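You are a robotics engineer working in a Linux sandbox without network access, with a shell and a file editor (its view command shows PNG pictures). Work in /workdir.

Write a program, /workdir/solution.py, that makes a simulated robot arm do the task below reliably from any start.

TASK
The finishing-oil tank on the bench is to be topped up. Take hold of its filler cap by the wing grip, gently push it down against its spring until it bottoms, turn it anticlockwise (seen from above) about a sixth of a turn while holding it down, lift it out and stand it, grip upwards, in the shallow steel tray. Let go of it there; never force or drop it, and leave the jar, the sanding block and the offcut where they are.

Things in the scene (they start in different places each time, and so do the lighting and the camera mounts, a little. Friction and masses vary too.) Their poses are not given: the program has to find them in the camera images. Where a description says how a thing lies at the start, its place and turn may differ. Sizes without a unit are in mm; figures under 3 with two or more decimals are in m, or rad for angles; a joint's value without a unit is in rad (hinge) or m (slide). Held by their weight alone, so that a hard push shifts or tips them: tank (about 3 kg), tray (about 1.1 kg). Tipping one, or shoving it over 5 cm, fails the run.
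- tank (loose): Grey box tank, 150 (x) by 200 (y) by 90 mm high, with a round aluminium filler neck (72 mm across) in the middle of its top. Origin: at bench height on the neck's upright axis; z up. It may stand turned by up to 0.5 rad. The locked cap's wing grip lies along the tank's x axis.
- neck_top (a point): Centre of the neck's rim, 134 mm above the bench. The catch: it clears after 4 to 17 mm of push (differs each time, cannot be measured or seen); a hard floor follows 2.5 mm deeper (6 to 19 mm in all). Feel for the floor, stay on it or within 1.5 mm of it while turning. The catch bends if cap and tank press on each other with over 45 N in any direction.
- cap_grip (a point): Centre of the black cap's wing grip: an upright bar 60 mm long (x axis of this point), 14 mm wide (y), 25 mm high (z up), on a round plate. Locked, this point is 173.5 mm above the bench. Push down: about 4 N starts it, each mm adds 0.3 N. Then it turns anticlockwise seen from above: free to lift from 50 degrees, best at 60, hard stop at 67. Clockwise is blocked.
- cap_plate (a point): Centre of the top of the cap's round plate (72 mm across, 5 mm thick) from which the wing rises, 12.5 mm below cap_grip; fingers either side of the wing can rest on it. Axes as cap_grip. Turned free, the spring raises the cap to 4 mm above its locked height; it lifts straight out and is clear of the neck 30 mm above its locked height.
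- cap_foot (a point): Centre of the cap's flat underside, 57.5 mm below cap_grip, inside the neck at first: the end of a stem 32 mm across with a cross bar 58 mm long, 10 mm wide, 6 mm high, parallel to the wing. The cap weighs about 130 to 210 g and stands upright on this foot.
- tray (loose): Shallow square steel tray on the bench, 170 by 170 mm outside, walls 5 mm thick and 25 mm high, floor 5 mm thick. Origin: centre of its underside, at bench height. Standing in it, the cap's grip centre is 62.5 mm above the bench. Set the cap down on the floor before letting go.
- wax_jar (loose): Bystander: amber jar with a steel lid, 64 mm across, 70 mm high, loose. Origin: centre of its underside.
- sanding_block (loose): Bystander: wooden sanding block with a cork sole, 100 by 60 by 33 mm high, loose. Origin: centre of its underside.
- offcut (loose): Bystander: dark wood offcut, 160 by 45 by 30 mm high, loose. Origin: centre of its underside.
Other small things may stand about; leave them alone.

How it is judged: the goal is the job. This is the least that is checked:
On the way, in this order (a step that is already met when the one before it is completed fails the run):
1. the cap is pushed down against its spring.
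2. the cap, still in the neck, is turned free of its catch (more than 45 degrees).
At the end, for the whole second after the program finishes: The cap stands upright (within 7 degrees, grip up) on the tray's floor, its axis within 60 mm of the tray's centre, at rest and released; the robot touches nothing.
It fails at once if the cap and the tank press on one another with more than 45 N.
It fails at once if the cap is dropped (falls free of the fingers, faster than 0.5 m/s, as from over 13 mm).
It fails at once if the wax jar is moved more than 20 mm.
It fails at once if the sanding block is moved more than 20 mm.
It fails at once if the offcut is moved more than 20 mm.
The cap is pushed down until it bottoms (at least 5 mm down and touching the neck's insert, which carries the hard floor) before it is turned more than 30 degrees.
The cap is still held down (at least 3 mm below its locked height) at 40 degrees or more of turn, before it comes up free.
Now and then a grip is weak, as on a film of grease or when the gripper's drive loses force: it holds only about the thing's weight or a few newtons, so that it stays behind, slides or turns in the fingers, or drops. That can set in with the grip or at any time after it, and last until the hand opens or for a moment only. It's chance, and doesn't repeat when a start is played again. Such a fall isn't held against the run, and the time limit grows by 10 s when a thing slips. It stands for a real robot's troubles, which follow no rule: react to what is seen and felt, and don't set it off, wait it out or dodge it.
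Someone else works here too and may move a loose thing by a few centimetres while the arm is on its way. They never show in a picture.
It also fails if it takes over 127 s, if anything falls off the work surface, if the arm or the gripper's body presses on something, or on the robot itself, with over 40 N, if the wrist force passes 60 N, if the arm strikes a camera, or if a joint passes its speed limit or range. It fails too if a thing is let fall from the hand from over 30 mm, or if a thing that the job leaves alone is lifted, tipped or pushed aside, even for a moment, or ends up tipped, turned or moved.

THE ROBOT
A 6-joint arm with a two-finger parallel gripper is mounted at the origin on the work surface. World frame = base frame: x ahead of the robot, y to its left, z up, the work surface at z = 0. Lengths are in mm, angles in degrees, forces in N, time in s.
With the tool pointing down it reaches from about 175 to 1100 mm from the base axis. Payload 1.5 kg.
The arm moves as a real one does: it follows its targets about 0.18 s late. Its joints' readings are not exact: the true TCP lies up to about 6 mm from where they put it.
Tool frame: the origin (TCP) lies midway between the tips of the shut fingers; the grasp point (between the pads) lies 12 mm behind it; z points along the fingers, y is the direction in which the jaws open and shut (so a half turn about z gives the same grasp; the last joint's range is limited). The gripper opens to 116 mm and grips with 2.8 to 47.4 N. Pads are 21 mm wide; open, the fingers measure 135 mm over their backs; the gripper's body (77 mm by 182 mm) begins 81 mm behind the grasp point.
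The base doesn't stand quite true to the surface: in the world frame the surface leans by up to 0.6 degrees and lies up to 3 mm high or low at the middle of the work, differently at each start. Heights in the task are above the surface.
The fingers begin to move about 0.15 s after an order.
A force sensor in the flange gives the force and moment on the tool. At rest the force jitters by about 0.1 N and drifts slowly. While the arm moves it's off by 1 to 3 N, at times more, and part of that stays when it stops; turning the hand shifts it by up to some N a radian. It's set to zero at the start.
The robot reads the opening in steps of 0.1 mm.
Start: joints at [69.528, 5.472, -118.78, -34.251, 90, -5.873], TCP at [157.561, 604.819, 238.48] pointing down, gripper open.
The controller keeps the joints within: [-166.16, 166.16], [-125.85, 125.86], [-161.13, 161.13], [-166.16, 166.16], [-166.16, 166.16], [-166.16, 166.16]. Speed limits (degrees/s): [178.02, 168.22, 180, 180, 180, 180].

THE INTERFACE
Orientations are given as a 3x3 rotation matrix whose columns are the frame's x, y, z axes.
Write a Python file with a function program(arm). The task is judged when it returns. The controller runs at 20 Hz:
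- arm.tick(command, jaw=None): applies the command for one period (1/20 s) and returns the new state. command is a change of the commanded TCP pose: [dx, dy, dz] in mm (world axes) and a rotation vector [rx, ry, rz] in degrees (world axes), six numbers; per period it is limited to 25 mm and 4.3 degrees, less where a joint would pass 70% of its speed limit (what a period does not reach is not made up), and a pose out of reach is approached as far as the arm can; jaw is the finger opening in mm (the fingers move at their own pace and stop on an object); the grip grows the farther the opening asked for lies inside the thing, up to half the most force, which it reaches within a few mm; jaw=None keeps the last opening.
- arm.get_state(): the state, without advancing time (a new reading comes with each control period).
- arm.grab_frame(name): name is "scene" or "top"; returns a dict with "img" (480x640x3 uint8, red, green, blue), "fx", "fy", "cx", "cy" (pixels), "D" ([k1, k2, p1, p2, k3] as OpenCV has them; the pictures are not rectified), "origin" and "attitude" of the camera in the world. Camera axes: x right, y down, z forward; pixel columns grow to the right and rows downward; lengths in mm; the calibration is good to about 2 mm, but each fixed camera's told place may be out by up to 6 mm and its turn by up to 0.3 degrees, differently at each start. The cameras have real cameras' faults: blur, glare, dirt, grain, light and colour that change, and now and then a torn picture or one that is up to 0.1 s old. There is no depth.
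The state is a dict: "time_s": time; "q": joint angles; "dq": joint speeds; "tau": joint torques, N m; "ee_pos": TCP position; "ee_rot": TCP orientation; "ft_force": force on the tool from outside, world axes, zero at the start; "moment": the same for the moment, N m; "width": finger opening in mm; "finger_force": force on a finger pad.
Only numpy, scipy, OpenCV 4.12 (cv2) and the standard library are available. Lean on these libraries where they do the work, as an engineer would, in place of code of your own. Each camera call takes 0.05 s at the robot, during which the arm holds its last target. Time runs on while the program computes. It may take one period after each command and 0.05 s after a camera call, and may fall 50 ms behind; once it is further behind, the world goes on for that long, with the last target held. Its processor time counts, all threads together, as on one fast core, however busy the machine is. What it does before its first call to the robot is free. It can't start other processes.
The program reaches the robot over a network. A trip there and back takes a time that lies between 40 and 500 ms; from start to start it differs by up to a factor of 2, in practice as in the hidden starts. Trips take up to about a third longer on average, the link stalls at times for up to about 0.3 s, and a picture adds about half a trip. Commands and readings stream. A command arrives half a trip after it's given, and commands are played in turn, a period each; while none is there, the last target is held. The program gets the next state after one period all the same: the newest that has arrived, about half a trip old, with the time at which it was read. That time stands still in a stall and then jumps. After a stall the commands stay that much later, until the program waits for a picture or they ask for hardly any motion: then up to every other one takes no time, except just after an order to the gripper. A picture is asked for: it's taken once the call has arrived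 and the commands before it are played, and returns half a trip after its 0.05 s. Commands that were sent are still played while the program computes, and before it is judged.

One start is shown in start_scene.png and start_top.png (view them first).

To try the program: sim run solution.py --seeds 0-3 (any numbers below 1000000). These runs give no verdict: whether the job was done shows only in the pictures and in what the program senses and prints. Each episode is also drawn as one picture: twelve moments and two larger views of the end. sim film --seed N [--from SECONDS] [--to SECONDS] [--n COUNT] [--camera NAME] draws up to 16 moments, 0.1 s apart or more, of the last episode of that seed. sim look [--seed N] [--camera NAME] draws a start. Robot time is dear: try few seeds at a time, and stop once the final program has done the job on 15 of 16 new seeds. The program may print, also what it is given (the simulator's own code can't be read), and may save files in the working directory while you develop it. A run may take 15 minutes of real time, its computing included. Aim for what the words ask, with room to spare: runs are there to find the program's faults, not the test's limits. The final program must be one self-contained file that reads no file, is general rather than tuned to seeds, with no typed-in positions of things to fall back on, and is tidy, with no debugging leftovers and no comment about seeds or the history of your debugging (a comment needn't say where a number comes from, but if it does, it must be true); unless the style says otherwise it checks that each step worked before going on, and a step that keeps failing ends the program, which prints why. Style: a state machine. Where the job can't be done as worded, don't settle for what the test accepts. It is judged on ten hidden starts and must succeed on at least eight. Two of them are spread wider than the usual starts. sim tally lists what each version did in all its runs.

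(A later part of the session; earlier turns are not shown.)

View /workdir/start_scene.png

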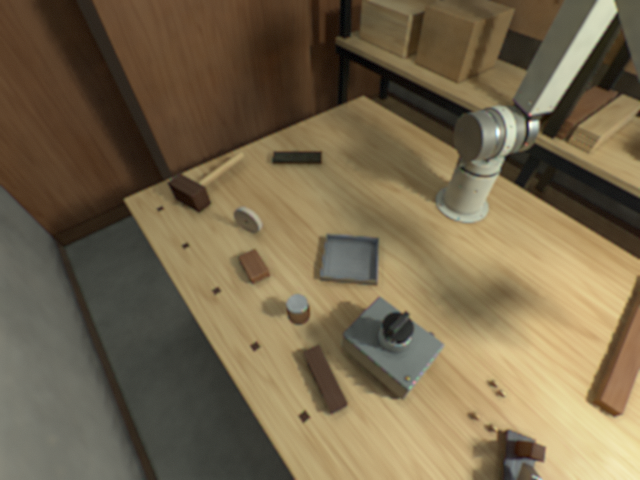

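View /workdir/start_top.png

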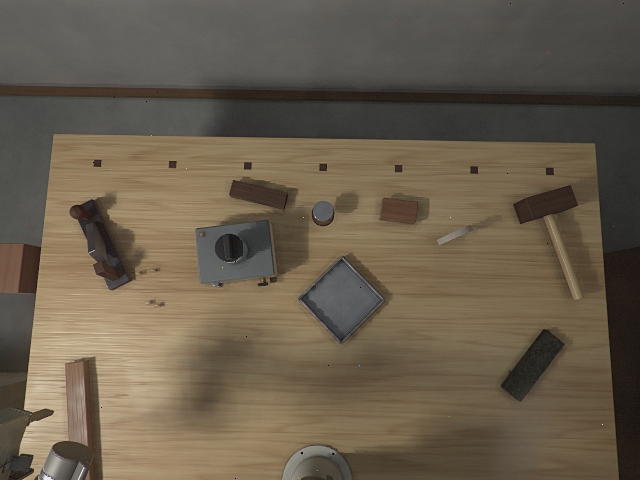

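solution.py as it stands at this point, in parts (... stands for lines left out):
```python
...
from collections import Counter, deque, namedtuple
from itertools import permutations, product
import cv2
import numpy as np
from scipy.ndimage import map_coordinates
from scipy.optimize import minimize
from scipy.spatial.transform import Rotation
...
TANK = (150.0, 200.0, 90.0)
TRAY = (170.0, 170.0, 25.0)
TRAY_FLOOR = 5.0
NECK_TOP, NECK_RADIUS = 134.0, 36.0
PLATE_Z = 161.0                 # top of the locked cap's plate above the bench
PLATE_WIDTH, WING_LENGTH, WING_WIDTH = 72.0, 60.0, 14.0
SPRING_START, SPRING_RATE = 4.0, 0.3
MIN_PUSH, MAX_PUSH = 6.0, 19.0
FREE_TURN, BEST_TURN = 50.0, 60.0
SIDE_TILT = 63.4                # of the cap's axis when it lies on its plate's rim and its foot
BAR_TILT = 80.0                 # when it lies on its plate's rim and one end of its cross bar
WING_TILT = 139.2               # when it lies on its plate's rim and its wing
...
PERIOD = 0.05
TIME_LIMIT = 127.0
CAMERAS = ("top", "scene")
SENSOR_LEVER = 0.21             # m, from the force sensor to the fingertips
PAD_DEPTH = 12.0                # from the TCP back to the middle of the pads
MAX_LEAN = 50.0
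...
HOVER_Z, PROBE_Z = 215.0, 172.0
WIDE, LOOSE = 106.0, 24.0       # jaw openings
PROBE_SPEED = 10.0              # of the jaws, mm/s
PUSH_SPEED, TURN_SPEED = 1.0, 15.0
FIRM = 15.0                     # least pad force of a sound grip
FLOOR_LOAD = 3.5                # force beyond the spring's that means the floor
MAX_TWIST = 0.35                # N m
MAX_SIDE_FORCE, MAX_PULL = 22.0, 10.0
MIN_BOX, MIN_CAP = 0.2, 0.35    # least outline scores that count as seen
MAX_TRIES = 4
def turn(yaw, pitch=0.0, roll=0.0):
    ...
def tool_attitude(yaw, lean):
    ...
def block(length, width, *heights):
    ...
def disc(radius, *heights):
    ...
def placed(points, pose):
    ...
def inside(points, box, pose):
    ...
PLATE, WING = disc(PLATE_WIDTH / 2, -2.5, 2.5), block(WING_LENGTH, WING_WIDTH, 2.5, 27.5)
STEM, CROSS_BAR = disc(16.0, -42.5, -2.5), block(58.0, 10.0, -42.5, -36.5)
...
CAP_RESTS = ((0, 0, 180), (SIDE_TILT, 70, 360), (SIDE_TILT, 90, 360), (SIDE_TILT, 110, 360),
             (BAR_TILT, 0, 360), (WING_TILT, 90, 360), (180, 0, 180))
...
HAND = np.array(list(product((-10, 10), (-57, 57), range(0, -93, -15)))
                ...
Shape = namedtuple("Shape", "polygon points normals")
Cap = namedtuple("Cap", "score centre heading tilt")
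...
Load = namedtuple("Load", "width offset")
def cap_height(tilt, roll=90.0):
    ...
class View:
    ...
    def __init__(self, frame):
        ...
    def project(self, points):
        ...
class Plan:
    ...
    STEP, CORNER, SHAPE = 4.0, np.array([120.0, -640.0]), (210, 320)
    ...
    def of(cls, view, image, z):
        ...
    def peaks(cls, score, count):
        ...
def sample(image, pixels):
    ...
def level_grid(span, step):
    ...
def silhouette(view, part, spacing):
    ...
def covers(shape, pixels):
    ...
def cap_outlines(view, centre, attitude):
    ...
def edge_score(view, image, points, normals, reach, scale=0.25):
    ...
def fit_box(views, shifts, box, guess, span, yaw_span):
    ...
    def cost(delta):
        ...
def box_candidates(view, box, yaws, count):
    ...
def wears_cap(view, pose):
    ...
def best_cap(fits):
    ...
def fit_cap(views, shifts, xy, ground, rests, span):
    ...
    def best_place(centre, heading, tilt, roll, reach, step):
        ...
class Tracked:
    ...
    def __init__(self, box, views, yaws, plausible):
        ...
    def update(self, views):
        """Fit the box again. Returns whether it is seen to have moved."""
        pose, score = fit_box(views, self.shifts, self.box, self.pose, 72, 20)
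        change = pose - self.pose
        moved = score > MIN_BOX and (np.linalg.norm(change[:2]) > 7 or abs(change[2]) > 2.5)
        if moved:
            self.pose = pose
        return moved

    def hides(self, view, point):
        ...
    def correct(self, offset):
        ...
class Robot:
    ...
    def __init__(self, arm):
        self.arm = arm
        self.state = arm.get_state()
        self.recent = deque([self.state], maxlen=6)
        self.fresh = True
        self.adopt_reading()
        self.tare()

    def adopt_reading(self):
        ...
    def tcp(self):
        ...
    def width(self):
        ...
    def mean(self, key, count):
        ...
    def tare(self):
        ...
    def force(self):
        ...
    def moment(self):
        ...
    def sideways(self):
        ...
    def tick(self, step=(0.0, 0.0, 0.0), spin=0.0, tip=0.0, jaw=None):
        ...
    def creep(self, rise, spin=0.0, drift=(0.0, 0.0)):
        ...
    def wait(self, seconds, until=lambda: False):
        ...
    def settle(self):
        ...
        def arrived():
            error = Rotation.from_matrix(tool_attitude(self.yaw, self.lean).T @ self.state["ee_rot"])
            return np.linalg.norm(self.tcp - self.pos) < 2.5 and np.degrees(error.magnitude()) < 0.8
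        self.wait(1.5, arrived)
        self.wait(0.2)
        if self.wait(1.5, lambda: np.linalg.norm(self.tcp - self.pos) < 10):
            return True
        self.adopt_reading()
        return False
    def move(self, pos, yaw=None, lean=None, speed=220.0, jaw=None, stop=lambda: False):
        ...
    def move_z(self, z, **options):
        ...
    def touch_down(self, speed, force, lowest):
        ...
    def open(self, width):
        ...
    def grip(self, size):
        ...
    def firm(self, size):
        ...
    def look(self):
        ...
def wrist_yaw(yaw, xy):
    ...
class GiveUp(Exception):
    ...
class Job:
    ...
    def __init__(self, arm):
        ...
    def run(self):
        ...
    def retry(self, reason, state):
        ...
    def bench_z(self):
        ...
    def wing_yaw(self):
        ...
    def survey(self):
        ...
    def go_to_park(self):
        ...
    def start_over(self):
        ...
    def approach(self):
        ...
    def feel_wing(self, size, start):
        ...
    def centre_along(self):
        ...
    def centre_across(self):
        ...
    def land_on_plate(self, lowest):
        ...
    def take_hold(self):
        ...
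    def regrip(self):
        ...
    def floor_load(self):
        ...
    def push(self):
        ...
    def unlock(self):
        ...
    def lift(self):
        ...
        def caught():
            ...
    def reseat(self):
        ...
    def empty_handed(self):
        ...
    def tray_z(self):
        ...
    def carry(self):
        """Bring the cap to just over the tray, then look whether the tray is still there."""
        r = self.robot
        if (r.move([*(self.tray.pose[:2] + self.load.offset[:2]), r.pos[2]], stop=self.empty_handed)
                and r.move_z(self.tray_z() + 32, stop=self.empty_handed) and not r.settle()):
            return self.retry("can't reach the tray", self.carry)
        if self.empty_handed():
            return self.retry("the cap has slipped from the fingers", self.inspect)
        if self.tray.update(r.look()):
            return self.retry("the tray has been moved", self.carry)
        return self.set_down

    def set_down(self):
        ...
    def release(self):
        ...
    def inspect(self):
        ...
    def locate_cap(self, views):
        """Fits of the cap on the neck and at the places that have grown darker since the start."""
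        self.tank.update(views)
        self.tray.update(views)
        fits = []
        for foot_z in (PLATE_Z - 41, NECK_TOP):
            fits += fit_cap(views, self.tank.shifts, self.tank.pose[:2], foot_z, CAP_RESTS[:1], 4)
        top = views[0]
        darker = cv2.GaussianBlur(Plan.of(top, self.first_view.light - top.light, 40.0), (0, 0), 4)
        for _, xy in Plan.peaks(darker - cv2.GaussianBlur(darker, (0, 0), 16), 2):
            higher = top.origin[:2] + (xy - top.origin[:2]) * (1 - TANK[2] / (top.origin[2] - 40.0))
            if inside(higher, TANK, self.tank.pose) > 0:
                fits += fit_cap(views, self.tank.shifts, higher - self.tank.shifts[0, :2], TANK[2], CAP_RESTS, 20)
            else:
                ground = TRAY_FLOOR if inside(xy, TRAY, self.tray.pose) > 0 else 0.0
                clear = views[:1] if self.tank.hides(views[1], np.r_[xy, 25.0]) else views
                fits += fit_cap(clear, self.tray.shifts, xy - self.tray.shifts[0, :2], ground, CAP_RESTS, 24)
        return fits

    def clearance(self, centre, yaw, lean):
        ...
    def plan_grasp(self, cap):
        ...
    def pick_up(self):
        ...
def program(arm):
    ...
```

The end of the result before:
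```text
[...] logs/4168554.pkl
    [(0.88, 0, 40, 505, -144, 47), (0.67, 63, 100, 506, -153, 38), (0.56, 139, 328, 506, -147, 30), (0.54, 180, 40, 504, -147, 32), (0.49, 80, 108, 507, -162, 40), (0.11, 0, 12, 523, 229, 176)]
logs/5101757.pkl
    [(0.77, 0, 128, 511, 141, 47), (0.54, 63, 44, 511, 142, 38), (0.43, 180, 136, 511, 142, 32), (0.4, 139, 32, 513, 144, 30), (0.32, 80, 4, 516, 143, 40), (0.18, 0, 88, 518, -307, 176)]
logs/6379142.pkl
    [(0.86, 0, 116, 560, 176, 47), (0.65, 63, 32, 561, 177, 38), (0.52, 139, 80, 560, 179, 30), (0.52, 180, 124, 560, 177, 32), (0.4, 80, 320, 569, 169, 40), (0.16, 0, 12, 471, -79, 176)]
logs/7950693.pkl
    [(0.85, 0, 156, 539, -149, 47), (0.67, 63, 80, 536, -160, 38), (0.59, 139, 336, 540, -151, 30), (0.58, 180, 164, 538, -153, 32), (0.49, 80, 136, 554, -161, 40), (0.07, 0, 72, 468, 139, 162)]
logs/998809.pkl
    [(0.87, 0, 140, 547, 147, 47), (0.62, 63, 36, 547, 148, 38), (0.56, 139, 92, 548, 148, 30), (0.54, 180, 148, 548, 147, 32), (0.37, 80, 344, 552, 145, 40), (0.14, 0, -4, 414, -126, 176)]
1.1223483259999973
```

```bash
cd /workdir; python3 - <<'E'
exec(open('ed.py').read())
rep('''            if inside(higher, TANK, self.tank.pose) > 0:
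''','''            if np.linalg.norm(higher - self.tank.pose[:2]) < NECK_RADIUS + 15:
                continue
            if inside(higher, TANK, self.tank.pose) > 0:
''')
rep('np.linalg.norm(change[:2]) > 7','np.linalg.norm(change[:2]) > 9')
rep('''        if (r.move([*(self.tray.pose[:2] + self.load.offset[:2]), r.pos[2]], stop=self.empty_handed)
                and r.move_z(self.tray_z() + 32, stop=self.empty_handed) and not r.settle()):
''','''        over_tray = self.tray.pose[:2] + self.load.offset[:2]
        carried = (r.move([*over_tray, r.pos[2]], stop=self.empty_handed)
                   and r.move_z(self.tray_z() + 32, stop=self.empty_handed))
        if carried and not r.settle():
''')
rep('''        self.adopt_reading()
        self.tare()
''','''        self.pos = self.yaw = self.lean = self.force_zero = self.moment_zero = None
        self.adopt_reading()
        self.tare()
''')
save()
E
sed -n '/^class Job/,$p' solution.py; awk 'length>120' solution.py; sim run solution.py --seeds 100-107 > r1.txt; grep -v "^ *[0-9.]* s  [a-z_]*$\|printed" r1.txt
```

```text
class Job:
    """The state machine. Each state is a method that returns the next state, or None when the job is done."""

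    def __init__(self, arm):
        self.robot = Robot(arm)
        self.park = (self.robot.pos, self.robot.yaw, 0.0)
        self.failures = Counter()
        self.tank = self.tray = self.first_view = None
        self.axis = None            # the cap's axis, in the arm's own coordinates
        self.ends_felt = False
        self.locked_z = None        # TCP height with the fingertips on the locked cap's plate
        self.turned = 0.0           # the cap's turn from its locked position
        self.load = None
        self.stood = False          # the cap, held by its wing, was felt to meet the tray's floor
        self.fallen = None

    def run(self):
        state = self.survey
        try:
            while state is not None:
                print(f"{self.robot.state['time_s']:5.1f} s  {state.__name__}")
                state = state()
        except GiveUp as reason:
            print("Giving up:", reason)

    def retry(self, reason, state):
        self.failures[reason] += 1
        if self.failures[reason] >= MAX_TRIES:
            raise GiveUp(reason)
        print("        ", reason)
        return state

    @property
    def bench_z(self):
        return self.locked_z - PLATE_Z

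    @property
    def wing_yaw(self):
        return self.tank.pose[2] + self.turned

    # -- finding the cap

    def survey(self):
        views = self.robot.look()
        self.first_view = views[0]
        self.tank = Tracked(TANK, views, np.arange(-48, 49, 6), lambda pose: wears_cap(views[0], pose))
        self.tray = Tracked(TRAY, views, np.arange(-45, 45, 6), lambda pose: inside(pose, TANK, self.tank.pose) < -50)
        if min(self.tank.score, self.tray.score) < MIN_BOX:
            return self.retry("can't see both the capped tank and the tray", self.survey)
        return self.approach

    def go_to_park(self):
        r = self.robot
        r.move_z(max(r.pos[2], HOVER_Z + 10))
        r.move(*self.park, speed=300.0)
        r.settle()

    def start_over(self):
        self.robot.open(max(self.robot.width, LOOSE))
        self.go_to_park()
        return self.survey

    def approach(self):
        """Hover over the cap, check that the tank is still there, and straddle the wing's ends."""
        r = self.robot
        self.axis, self.ends_felt = self.tank.pose[:2], False
        r.move([*self.axis, HOVER_Z], wrist_yaw(self.wing_yaw + 90, self.axis), 0.0, jaw=WIDE)
        if not r.settle():
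            return self.retry("can't reach the tank", self.approach)
        r.tare()
        if self.tank.update(r.look()):
            return self.retry("the tank has been moved", self.approach)
        clear = r.move_z(PROBE_Z, speed=25.0, stop=lambda: r.force()[2] > 5)
        if clear:
            r.settle()
        if not clear or r.force()[2] > 4:
            return self.retry("the fingers landed on something", self.start_over)
        return self.centre_along

    def feel_wing(self, size, start):
        """Shut the jaws slowly until one finger meets the wing, and put the axis right along the jaws."""
        r = self.robot
        across = turn(r.yaw)[:, 1]
        r.tare()
        for _ in range(2):
            r.open(start)
            jaw = free = start
            while r.state["finger_force"] < 0.08:
                free = r.width
                if free < size - 4 or jaw < size - 20:
                    return False
                jaw -= PROBE_SPEED * PERIOD * r.fresh
                r.tick(jaw=max(jaw, 0.0))
            gap = max((free + r.width) / 2 - size, 0.0) / 2
            here = r.tcp
            r.tick(jaw=min(start + 10, WIDE))
            push = 0.0
            for _ in range(8):
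                push += r.sideways() @ across
                r.tick()
            self.axis = self.axis + across[:2] * ((here[:2] - self.axis) @ across[:2] + np.sign(push) * gap)
            if free < start - 2:
                return True
            r.move([*self.axis, PROBE_Z])
            r.settle()
        return False

    def centre_along(self):
        r = self.robot
        self.ends_felt = self.feel_wing(WING_LENGTH, 94.0)
        r.open(WIDE)
        r.move([*self.axis, PROBE_Z], wrist_yaw(self.tank.pose[2], self.axis) + self.turned)
        r.settle()
        return self.centre_across

    def centre_across(self):
        r = self.robot
        if not self.feel_wing(WING_WIDTH, 54.0):
            return self.retry("can't feel the wing", self.start_over)
        if not self.ends_felt:
            r.open(WIDE)
            r.move([*self.axis, PROBE_Z], wrist_yaw(self.wing_yaw + 90, self.axis))
            r.settle()
            return self.retry("can't feel the wing's ends", self.centre_along)
        error = self.axis - self.tank.pose[:2]
        self.tank.correct(error)
        self.tray.correct(error)
        r.move([*self.axis, PROBE_Z])
        r.open(LOOSE)
        r.settle()
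        return self.take_hold

    # -- unlocking it

    def land_on_plate(self, lowest):
        """Lower the open fingers beside the wing until their tips rest on the plate."""
        return self.robot.touch_down(lambda z: 4.0, 2.5, lowest)

    def take_hold(self):
        z = self.land_on_plate(PLATE_Z - 14 - (MAX_PUSH if self.turned else 0))
        if z is None:
            return self.retry("can't feel the cap's plate", self.start_over)
        if not self.turned:
            self.locked_z = z
        return self.push if self.robot.grip(WING_WIDTH) else self.retry("no firm grip on the wing", self.regrip)

    def regrip(self):
        """Open and shut the fingers; their tips keep the cap down meanwhile."""
        r = self.robot
        r.open(max(r.width, LOOSE) + 8)
        return self.push if r.grip(WING_WIDTH) else self.retry("no firm grip on the wing", self.regrip)

    def floor_load(self):
        """Upward force beyond what the spring gives at this depth."""
        r = self.robot
        return r.force()[2] - SPRING_START - SPRING_RATE * max(self.locked_z - r.tcp[2], 0.0)

    def push(self):
        r = self.robot
        while self.floor_load() < FLOOR_LOAD:
            if not r.firm(WING_WIDTH):
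                return self.retry("the grip has gone weak", self.regrip)
            if self.locked_z - r.tcp[2] > MAX_PUSH + 5 or np.linalg.norm(r.sideways()) > MAX_SIDE_FORCE:
                return self.retry("the cap doesn't go down to a floor", self.start_over)
            r.creep(-PUSH_SPEED)
        r.tick((0.0, 0.0, 0.5))
        r.wait(0.8)
        if self.locked_z - r.tcp[2] < MIN_PUSH - 2:
            return self.retry("the cap sticks above its floor", self.start_over)
        if self.floor_load() < 2.0:
            return self.retry("the floor gave way", self.push)
        return self.unlock

    def unlock(self):
        """Turn the cap, keeping it lightly on the floor."""
        r = self.robot
        locked_yaw = r.yaw - self.turned
        while self.turned < BEST_TURN - 0.01 and -r.moment()[2] < MAX_TWIST:
            if not r.firm(WING_WIDTH):
                return self.retry("the grip has gone weak", self.regrip)
            load = self.floor_load()
            r.creep(np.clip(0.1 * (load - np.clip(load, 3.0, 8.0)), -0.4, 0.6),
                    min(TURN_SPEED, (BEST_TURN - self.turned) / PERIOD))
            self.turned = r.yaw - locked_yaw
        r.settle()
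        if -r.moment()[2] > MAX_TWIST:
            blocked = self.turned < FREE_TURN + 8
            self.turned = max(self.turned - (12.0 if blocked else 5.0), 0.0)
            r.move(r.pos - [0, 0, 0.5 * blocked], locked_yaw + self.turned)
            r.settle()
            if blocked:
                return self.retry("the cap won't turn", self.push)
        if not r.firm(WING_WIDTH):
            return self.retry("the grip has gone weak", self.regrip)
        return self.lift

    def lift(self):
        """Let the spring raise the cap and draw it out, giving way sideways so that it doesn't bind."""
        r = self.robot

        def caught():
            return -r.force()[2] > MAX_PULL

        while r.pos[2] < self.locked_z + 13 and not caught():
            still_guided = r.pos[2] < self.locked_z + 8
            if still_guided and not r.firm(WING_WIDTH):
                return self.retry("the grip has gone weak", self.reseat)
            side = r.sideways()[:2]
            r.creep(5.0, drift=np.clip(0.4 * (side - np.clip(side, -1.5, 1.5)), -1.5, 1.5))
        if caught() or not r.move_z(self.locked_z + 52, speed=25.0, stop=caught):
            r.move_z(min(r.tcp[2], self.locked_z))
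            return self.retry("the cap is still caught", self.push)
        self.load = Load(WING_WIDTH, np.array([0.0, 0.0, cap_height(0) + 2.5]))
        r.wait(0.8, lambda: r.tcp[2] > self.locked_z + 46)
        if self.empty_handed():
            return self.retry("the cap stayed behind", self.reseat)
        return self.carry

    def reseat(self):
        """Take a new hold of the freed cap where it sits in the neck."""
        r = self.robot
        start = self.locked_z + 24
        if r.pos[2] > start:
            r.open(LOOSE + 12)
            r.move_z(start)
        else:
            r.move_z(min(r.pos[2], self.locked_z + 4))
            r.settle()
            r.open(LOOSE + 12)
            r.move_z(self.locked_z + 10)
        r.settle()
        if self.land_on_plate(self.locked_z - 4) is not None:
            if r.grip(WING_WIDTH):
                return self.lift
            if abs(r.width - WING_WIDTH) < 5:
                return self.retry("no firm grip on the wing", self.reseat)
        r.open(min(max(r.width, LOOSE) + 12, WIDE))
        return self.retry("the cap isn't seated in the neck", self.inspect)

    # -- putting it away

    def empty_handed(self):
        return self.robot.width < self.load.width / 2

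    def tray_z(self):
        """TCP height at which the carried cap should meet the tray's floor."""
        return self.bench_z + TRAY_FLOOR + self.load.offset[2]

    def carry(self):
        """Bring the cap to just over the tray, then look whether the tray is still there."""
        r = self.robot
        over_tray = self.tray.pose[:2] + self.load.offset[:2]
        carried = (r.move([*over_tray, r.pos[2]], stop=self.empty_handed)
                   and r.move_z(self.tray_z() + 32, stop=self.empty_handed))
        if carried and not r.settle():
            return self.retry("can't reach the tray", self.carry)
        if self.empty_handed():
            return self.retry("the cap has slipped from the fingers", self.inspect)
        if self.tray.update(r.look()):
            return self.retry("the tray has been moved", self.carry)
        return self.set_down

    def set_down(self):
        r, floor = self.robot, self.tray_z()
        z = r.touch_down(lambda z: 6.0 if z > floor + 6 else 2.0, 3.0, floor - 14)
        if self.empty_handed():
            return self.retry("the cap has slipped from the fingers", self.inspect)
        if z is None:
            r.move_z(floor + 32)
            return self.retry("can't feel the tray's floor", self.carry)
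        self.stood = self.load.width == WING_WIDTH and abs(z - floor) < 9
        return self.release

    def release(self):
        r = self.robot
        r.tick((0.0, 0.0, 1.0))
        r.wait(0.2)
        if not r.open(max(self.load.width, r.width) + 20):
            return self.retry("the fingers don't open", self.release)
        r.move(r.pos - 45 * tool_attitude(r.yaw, r.lean)[:, 2], speed=50.0)
        return self.inspect

    def inspect(self):
        """Move out of the way and see where the cap is."""
        r = self.robot
        if r.state["time_s"] > TIME_LIMIT - 12:
            raise GiveUp("no time is left to look where the cap is")
        self.go_to_park()
        fits = self.locate_cap(r.look())
        cap = max(fits, key=lambda fit: fit.score + 0.1 * (self.stood and fit.tilt == 0))
        if cap.score < MIN_CAP:
            return self.retry("can't see the cap", self.inspect)
        if cap.tilt == 0 and np.linalg.norm(cap.centre[:2] - self.tray.pose[:2]) < 52:
            print("Done: the cap stands in the tray.")
            return None
        self.stood = False
        if cap.centre[2] > NECK_TOP + 15:
            self.axis = self.tank.pose[:2]
            r.move([*self.axis, HOVER_Z + 10], wrist_yaw(self.tank.pose[2], self.axis) + self.turned)
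            return self.retry("the cap is still on the neck", self.reseat)
        self.fallen = cap
        return self.retry("the cap isn't standing in the tray", self.pick_up)

    # -- picking up a fallen cap

    def locate_cap(self, views):
        """Fits of the cap on the neck and at the places that have grown darker since the start."""
        self.tank.update(views)
        self.tray.update(views)
        fits = []
        for foot_z in (PLATE_Z - 41, NECK_TOP):
            fits += fit_cap(views, self.tank.shifts, self.tank.pose[:2], foot_z, CAP_RESTS[:1], 4)
        top = views[0]
        darker = cv2.GaussianBlur(Plan.of(top, self.first_view.light - top.light, 40.0), (0, 0), 4)
        for _, xy in Plan.peaks(darker - cv2.GaussianBlur(darker, (0, 0), 16), 2):
            higher = top.origin[:2] + (xy - top.origin[:2]) * (1 - TANK[2] / (top.origin[2] - 40.0))
            if np.linalg.norm(higher - self.tank.pose[:2]) < NECK_RADIUS + 15:
                continue
            if inside(higher, TANK, self.tank.pose) > 0:
                fits += fit_cap(views, self.tank.shifts, higher - self.tank.shifts[0, :2], TANK[2], CAP_RESTS, 20)
            else:
                ground = TRAY_FLOOR if inside(xy, TRAY, self.tray.pose) > 0 else 0.0
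                clear = views[:1] if self.tank.hides(views[1], np.r_[xy, 25.0]) else views
                fits += fit_cap(clear, self.tray.shifts, xy - self.tray.shifts[0, :2], ground, CAP_RESTS, 24)
        return fits

    def clearance(self, centre, yaw, lean):
        """Least distance of the open hand from the tank and the tray's walls, its pads being at `centre`."""
        points = (HAND + [0, 0, PAD_DEPTH]) @ tool_attitude(yaw, lean).T + centre
        z = points[:, 2]
        tank = np.maximum(-inside(points, TANK, self.tank.pose), z - TANK[2])
        neck = np.maximum(np.linalg.norm(points[:, :2] - self.tank.pose[:2], axis=1) - NECK_RADIUS, z - NECK_TOP)
        walls = np.maximum(abs(inside(points, TRAY, self.tray.pose) - 2.5) - 2.5, z - TRAY[2])
        return min(tank.min(), neck.min(), walls.min())

    def plan_grasp(self, cap):
        """Yaw and lean for gripping the plate's rim, the lean to tip it to, and the tilt that then remains."""
        swing = cap.tilt if cap.tilt < 90 else min(cap.tilt - SIDE_TILT, 2 * MAX_LEAN)
        plans = []
        for heading in [cap.heading] if cap.tilt % 180 else range(0, 360, 15):
            yaw = wrist_yaw(heading, cap.centre)
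            sign = np.sign(np.cos(np.radians(yaw - heading)))
            for lean in np.linspace(max(swing - MAX_LEAN, 0), min(swing, MAX_LEAN), 5):
                merit = min(self.clearance(cap.centre, yaw, sign * lean), 15) - 0.05 * abs(lean - swing / 2)
                plans.append((merit, yaw, sign * lean, sign * (lean - swing)))
        merit, yaw, lean, end_lean = max(plans)
        if merit < -3:
            raise GiveUp("the fallen cap lies too close to the tank or the tray's wall to be gripped")
        return yaw, lean, end_lean, cap.tilt - swing

    def pick_up(self):
        """Grip the plate by its rim and tip the cap upright, or from upside down on to its side."""
        r, cap = self.robot, self.fallen
        yaw, lean, end_lean, tilt = self.plan_grasp(cap)
        forward = tool_attitude(yaw, lean)[:, 2]
        goal = cap.centre + [0, 0, self.bench_z] + PAD_DEPTH * forward
        before = goal - 50 * forward
        r.move([*before[:2], r.pos[2]], yaw, lean, speed=300.0, jaw=WIDE - 6)
        r.move(before)
        if not r.settle():
            raise GiveUp("the fallen cap lies out of reach")
        r.tare()
        if not r.move(goal, speed=18.0, stop=lambda: np.linalg.norm(r.force()) > 7):
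            r.move(before)
            return self.retry("the fingers landed on something", self.inspect)
        r.settle()
        r.open(84.0)
        r.grip(PLATE_WIDTH)
        if r.width < WING_LENGTH - 5:
            r.open(WIDE - 6)
            r.move(before)
            return self.retry("missed the fallen cap", self.inspect)
        width = r.width
        over_tray = inside(cap.centre, TRAY, self.tray.pose) > 0
        r.move_z(self.bench_z + (90.0 if over_tray else HOVER_Z - 10))
        centre = np.r_[self.tray.pose[:2], TRAY_FLOOR + cap_height(tilt)]
        yaws = wrist_yaw(yaw, centre) + np.arange(-60, 61, 30)
        yaw = max(yaws, key=lambda y: min(self.clearance(centre, y, end_lean), 20) - 0.02 * abs(y - r.yaw))
        r.move(r.pos, yaw, end_lean)
        self.load = Load(width, PAD_DEPTH * tool_attitude(yaw, end_lean)[:, 2] + [0, 0, cap_height(tilt)])
        return self.carry


def program(arm):
    Job(arm).run()
seed 100: ran (77.49 s, 1.77 s of it while the program computed)
  peaks (forces smoothed over 0.04 s; joint_speed as a share of its limit): {'wrist_N': 17.9, 'joint_speed': 0.39}
    Done: the cap stands in the tray.
seed 101: ran (72.0 s, 1.93 s of it while the program computed)
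  peaks (forces smoothed over 0.04 s; joint_speed as a share of its limit): {'wrist_N': 15.81, 'joint_speed': 0.39}
             the grip has gone weak
    Done: the cap stands in the tray.
seed 102: ran (81.62 s, 1.72 s of it while the program computed)
  peaks (forces smoothed over 0.04 s; joint_speed as a share of its limit): {'wrist_N': 21.09, 'joint_speed': 0.39}; upsets: ['tray was moved 26 mm at 55.2 s']
             the tray has been moved
    Done: the cap stands in the tray.
seed 103: ran (89.85 s, 1.85 s of it while the program computed)
  peaks (forces smoothed over 0.04 s; joint_speed as a share of its limit): {'wrist_N': 18.66, 'joint_speed': 0.38}; upsets: ['tray was moved 18 mm at 4.2 s']
             the tray has been moved
    Done: the cap stands in the tray.
seed 104: ran (89.72 s, 1.73 s of it while the program computed)
  peaks (forces smoothed over 0.04 s; joint_speed as a share of its limit): {'wrist_N': 15.14, 'joint_speed': 0.38}
             no firm grip on the wing
    Done: the cap stands in the tray.
seed 105: ran (73.18 s, 1.8 s of it while the program computed)
  peaks (forces smoothed over 0.04 s; joint_speed as a share of its limit): {'wrist_N': 16.88, 'joint_speed': 0.38}; upsets: ['tray was moved 29 mm at 49.8 s']
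             the tray has been moved
    Done: the cap stands in the tray.
seed 106: ran (71.96 s, 1.64 s of it while the program computed)
  peaks (forces smoothed over 0.04 s; joint_speed as a share of its limit): {'wrist_N': 16.82, 'joint_speed': 0.38}
    Done: the cap stands in the tray.
seed 107: ran (72.46 s, 1.83 s of it while the program computed)
  peaks (forces smoothed over 0.04 s; joint_speed as a share of its limit): {'wrist_N': 17.23, 'joint_speed': 0.44}
    Done: the cap stands in the tray.
seed 100 drawn, picture: /workdir/pics/film_48_100.png
seed 101 drawn, picture: /workdir/pics/film_48_101.png
seed 102 drawn, picture: /workdir/pics/film_48_102.png
seed 103 drawn, picture: /workdir/pics/film_48_103.png
seed 104 drawn, picture: /workdir/pics/film_48_104.png
seed 105 drawn, picture: /workdir/pics/film_48_105.png
seed 106 drawn, picture: /workdir/pics/film_48_106.png
seed 107 drawn, picture: /workdir/pics/film_48_107.png
8 run
```

```bash
cd /workdir; sim run solution.py --seeds 108-115 > r2.txt; grep -v "^ *[0-9.]* s  [a-z_]*$\|printed\|drawn" r2.txt; python3 - <<'E'
import cv2,glob,numpy as np
t=[]
for s in range(100,116):
    im=cv2.imread(sorted(glob.glob(f'pics/film_*_{s}.png'))[-1])[675:]
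    a=np.hstack([im[110:370,130:470],im[130:390,760:1100]]); cv2.putText(a,str(s),(4,18),0,.6,(0,255,255),2); t.append(a)
for k in (0,1): cv2.imwrite(f'end{k}.png',np.vstack([np.hstack(t[k*8+i:k*8+i+2]) for i in range(0,8,2)]))
E
```

View /workdir/end0.png

View /workdir/end1.png

```text
seed 108: ran (75.44 s, 1.74 s of it while the program computed)
  peaks (forces smoothed over 0.04 s; joint_speed as a share of its limit): {'wrist_N': 15.25, 'joint_speed': 0.46}; upsets: ['tray was moved 27 mm at 48.6 s']
             the tray has been moved
    Done: the cap stands in the tray.
seed 109: ran (72.63 s, 1.62 s of it while the program computed)
  peaks (forces smoothed over 0.04 s; joint_speed as a share of its limit): {'wrist_N': 16.03, 'joint_speed': 0.39}
    Done: the cap stands in the tray.
seed 110: ran (79.24 s, 1.9 s of it while the program computed)
  peaks (forces smoothed over 0.04 s; joint_speed as a share of its limit): {'wrist_N': 16.65, 'joint_speed': 0.38}
    Done: the cap stands in the tray.
seed 111: ran (73.51 s, 1.82 s of it while the program computed)
  peaks (forces smoothed over 0.04 s; joint_speed as a share of its limit): {'wrist_N': 16.44, 'joint_speed': 0.39}
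    Done: the cap stands in the tray.
seed 112: ran (79.67 s, 1.68 s of it while the program computed)
  peaks (forces smoothed over 0.04 s; joint_speed as a share of its limit): {'wrist_N': 25.76, 'joint_speed': 0.41}
    Done: the cap stands in the tray.
seed 113: ran (72.39 s, 1.64 s of it while the program computed)
  peaks (forces smoothed over 0.04 s; joint_speed as a share of its limit): {'wrist_N': 14.67, 'joint_speed': 0.39}
             the grip has gone weak
             the grip has gone weak
    Done: the cap stands in the tray.
seed 114: ran (72.9 s, 1.72 s of it while the program computed)
  peaks (forces smoothed over 0.04 s; joint_speed as a share of its limit): {'wrist_N': 11.53, 'joint_speed': 0.38}
    Done: the cap stands in the tray.
seed 115: ran (70.72 s, 1.68 s of it while the program computed)
  peaks (forces smoothed over 0.04 s; joint_speed as a share of its limit): {'wrist_N': 18.4, 'joint_speed': 0.39}
    Done: the cap stands in the tray.
8 run
```

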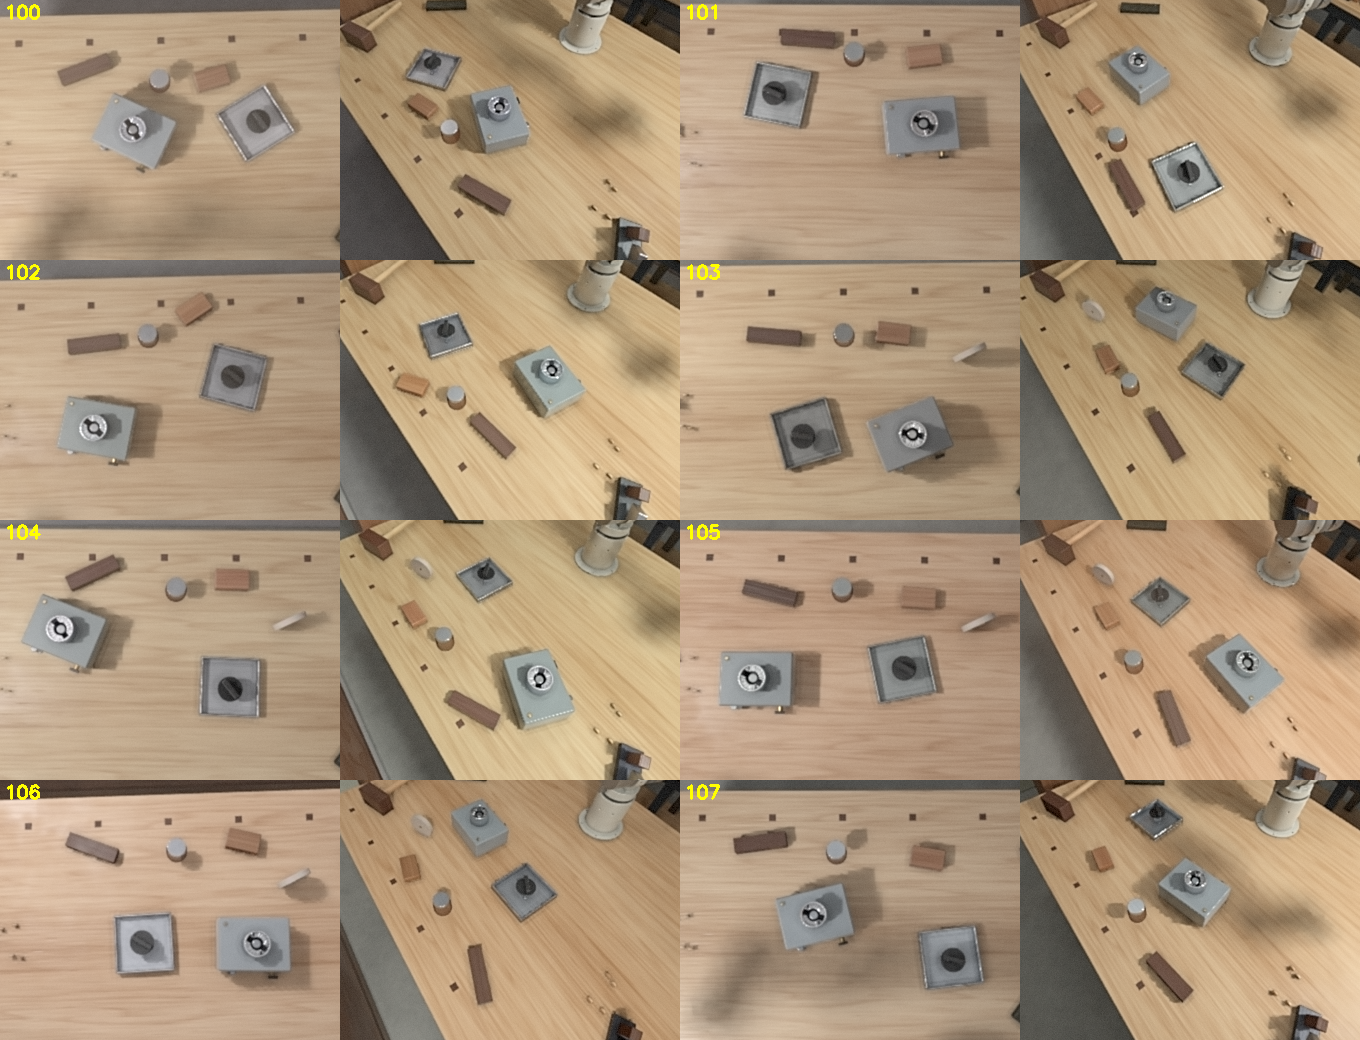

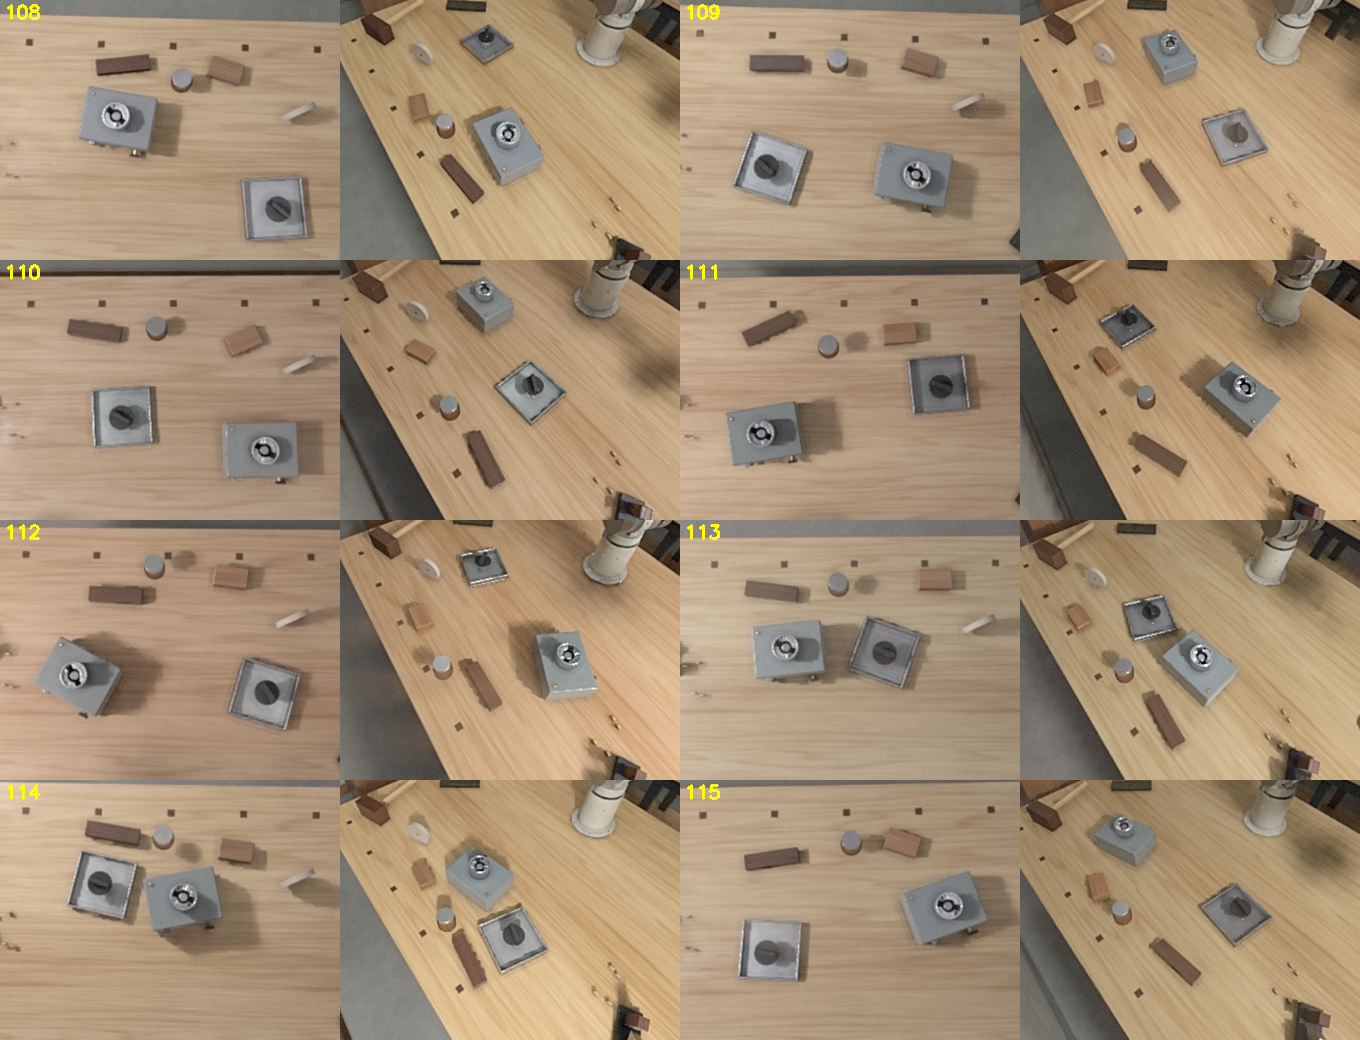

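```bash
cd /workdir; awk '/^seed 11[34]: ran/{p=1} /^seed 115: ran/{p=0} p' r2.txt | cut -c1-60 | tr -s ' ' | tr '\n' ';'; echo; grep -B2 -A3 "gone weak" r1.txt; sim tally | tail -25; grep -n "seed\|open(\"\|pickle" solution.py; rm -f dev.py exp1.py
```

```text
seed 113: ran (72.39 s, 1.64 s of it while the program compu; peaks (forces smoothed over 0.04 s; joint_speed as a share; printed:; 0.0 s survey; 0.0 s approach; 8.0 s centre_along; 15.3 s centre_across; 21.4 s take_hold; 26.0 s push; the grip has gone weak; 26.5 s regrip; 28.2 s push; the grip has gone weak; 29.4 s regrip; 31.0 s push; 37.1 s unlock; 41.8 s lift; 48.1 s carry; 52.1 s set_down; 62.1 s release; 63.9 s inspect; Done: the cap stands in the tray.;seed 114: ran (72.9 s, 1.72 s of it while the program comput; peaks (forces smoothed over 0.04 s; joint_speed as a share; printed:; 0.0 s survey; 0.0 s approach; 8.3 s centre_along; 15.9 s centre_across; 23.3 s take_hold; 29.3 s push; 37.8 s unlock; 43.5 s lift; 49.8 s carry; 53.4 s set_down; 63.1 s release; 64.9 s inspect; Done: the cap stands in the tray.;
     23.5 s  take_hold
     29.4 s  push
             the grip has gone weak
     29.6 s  regrip
     31.4 s  push
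     36.6 s  unlock
version 1, probe.py: 2 runs, on seeds 0-1; peak wrist force 0 N, highest fall 0 mm, largest shift of a thing to be left alone 0 mm
version 2, probe.py: 16 runs, on seeds 0-15; peak wrist force 0 N, highest fall 0 mm, largest shift of a thing to be left alone 0 mm
version 3, exp1.py: 1 runs, on seeds 2; peak wrist force 38 N, highest fall 0 mm, largest shift of a thing to be left alone 0 mm
version 4, dev.py: 3 runs, on seeds 0-2; peak wrist force 21 N, highest fall 0 mm, largest shift of a thing to be left alone 0 mm
version 5, dev.py: 4 runs, on seeds 2-5; peak wrist force 23 N, highest fall 2 mm, largest shift of a thing to be left alone 0 mm
version 6, dev.py: 8 runs, on seeds 6-13; peak wrist force 29 N, highest fall 0 mm, largest shift of a thing to be left alone 0 mm
version 7, dev.py: 1 runs, on seeds 12; peak wrist force 24 N, highest fall 137 mm, largest shift of a thing to be left alone 0 mm
version 8, dev.py: 1 runs, on seeds 11; peak wrist force 14 N, highest fall 132 mm, largest shift of a thing to be left alone 0 mm
version 9, dev.py: 1 runs, on seeds 14; peak wrist force 20 N, highest fall 1 mm, largest shift of a thing to be left alone 0 mm
version 10, dev.py: 3 runs, on seeds 15-17; peak wrist force 17 N, highest fall 140 mm, largest shift of a thing to be left alone 0 mm
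version 11, solution.py as it stands: 16 runs, on seeds 100-115; peak wrist force 26 N, highest fall 0 mm, largest shift of a thing to be left alone 0 mm
```

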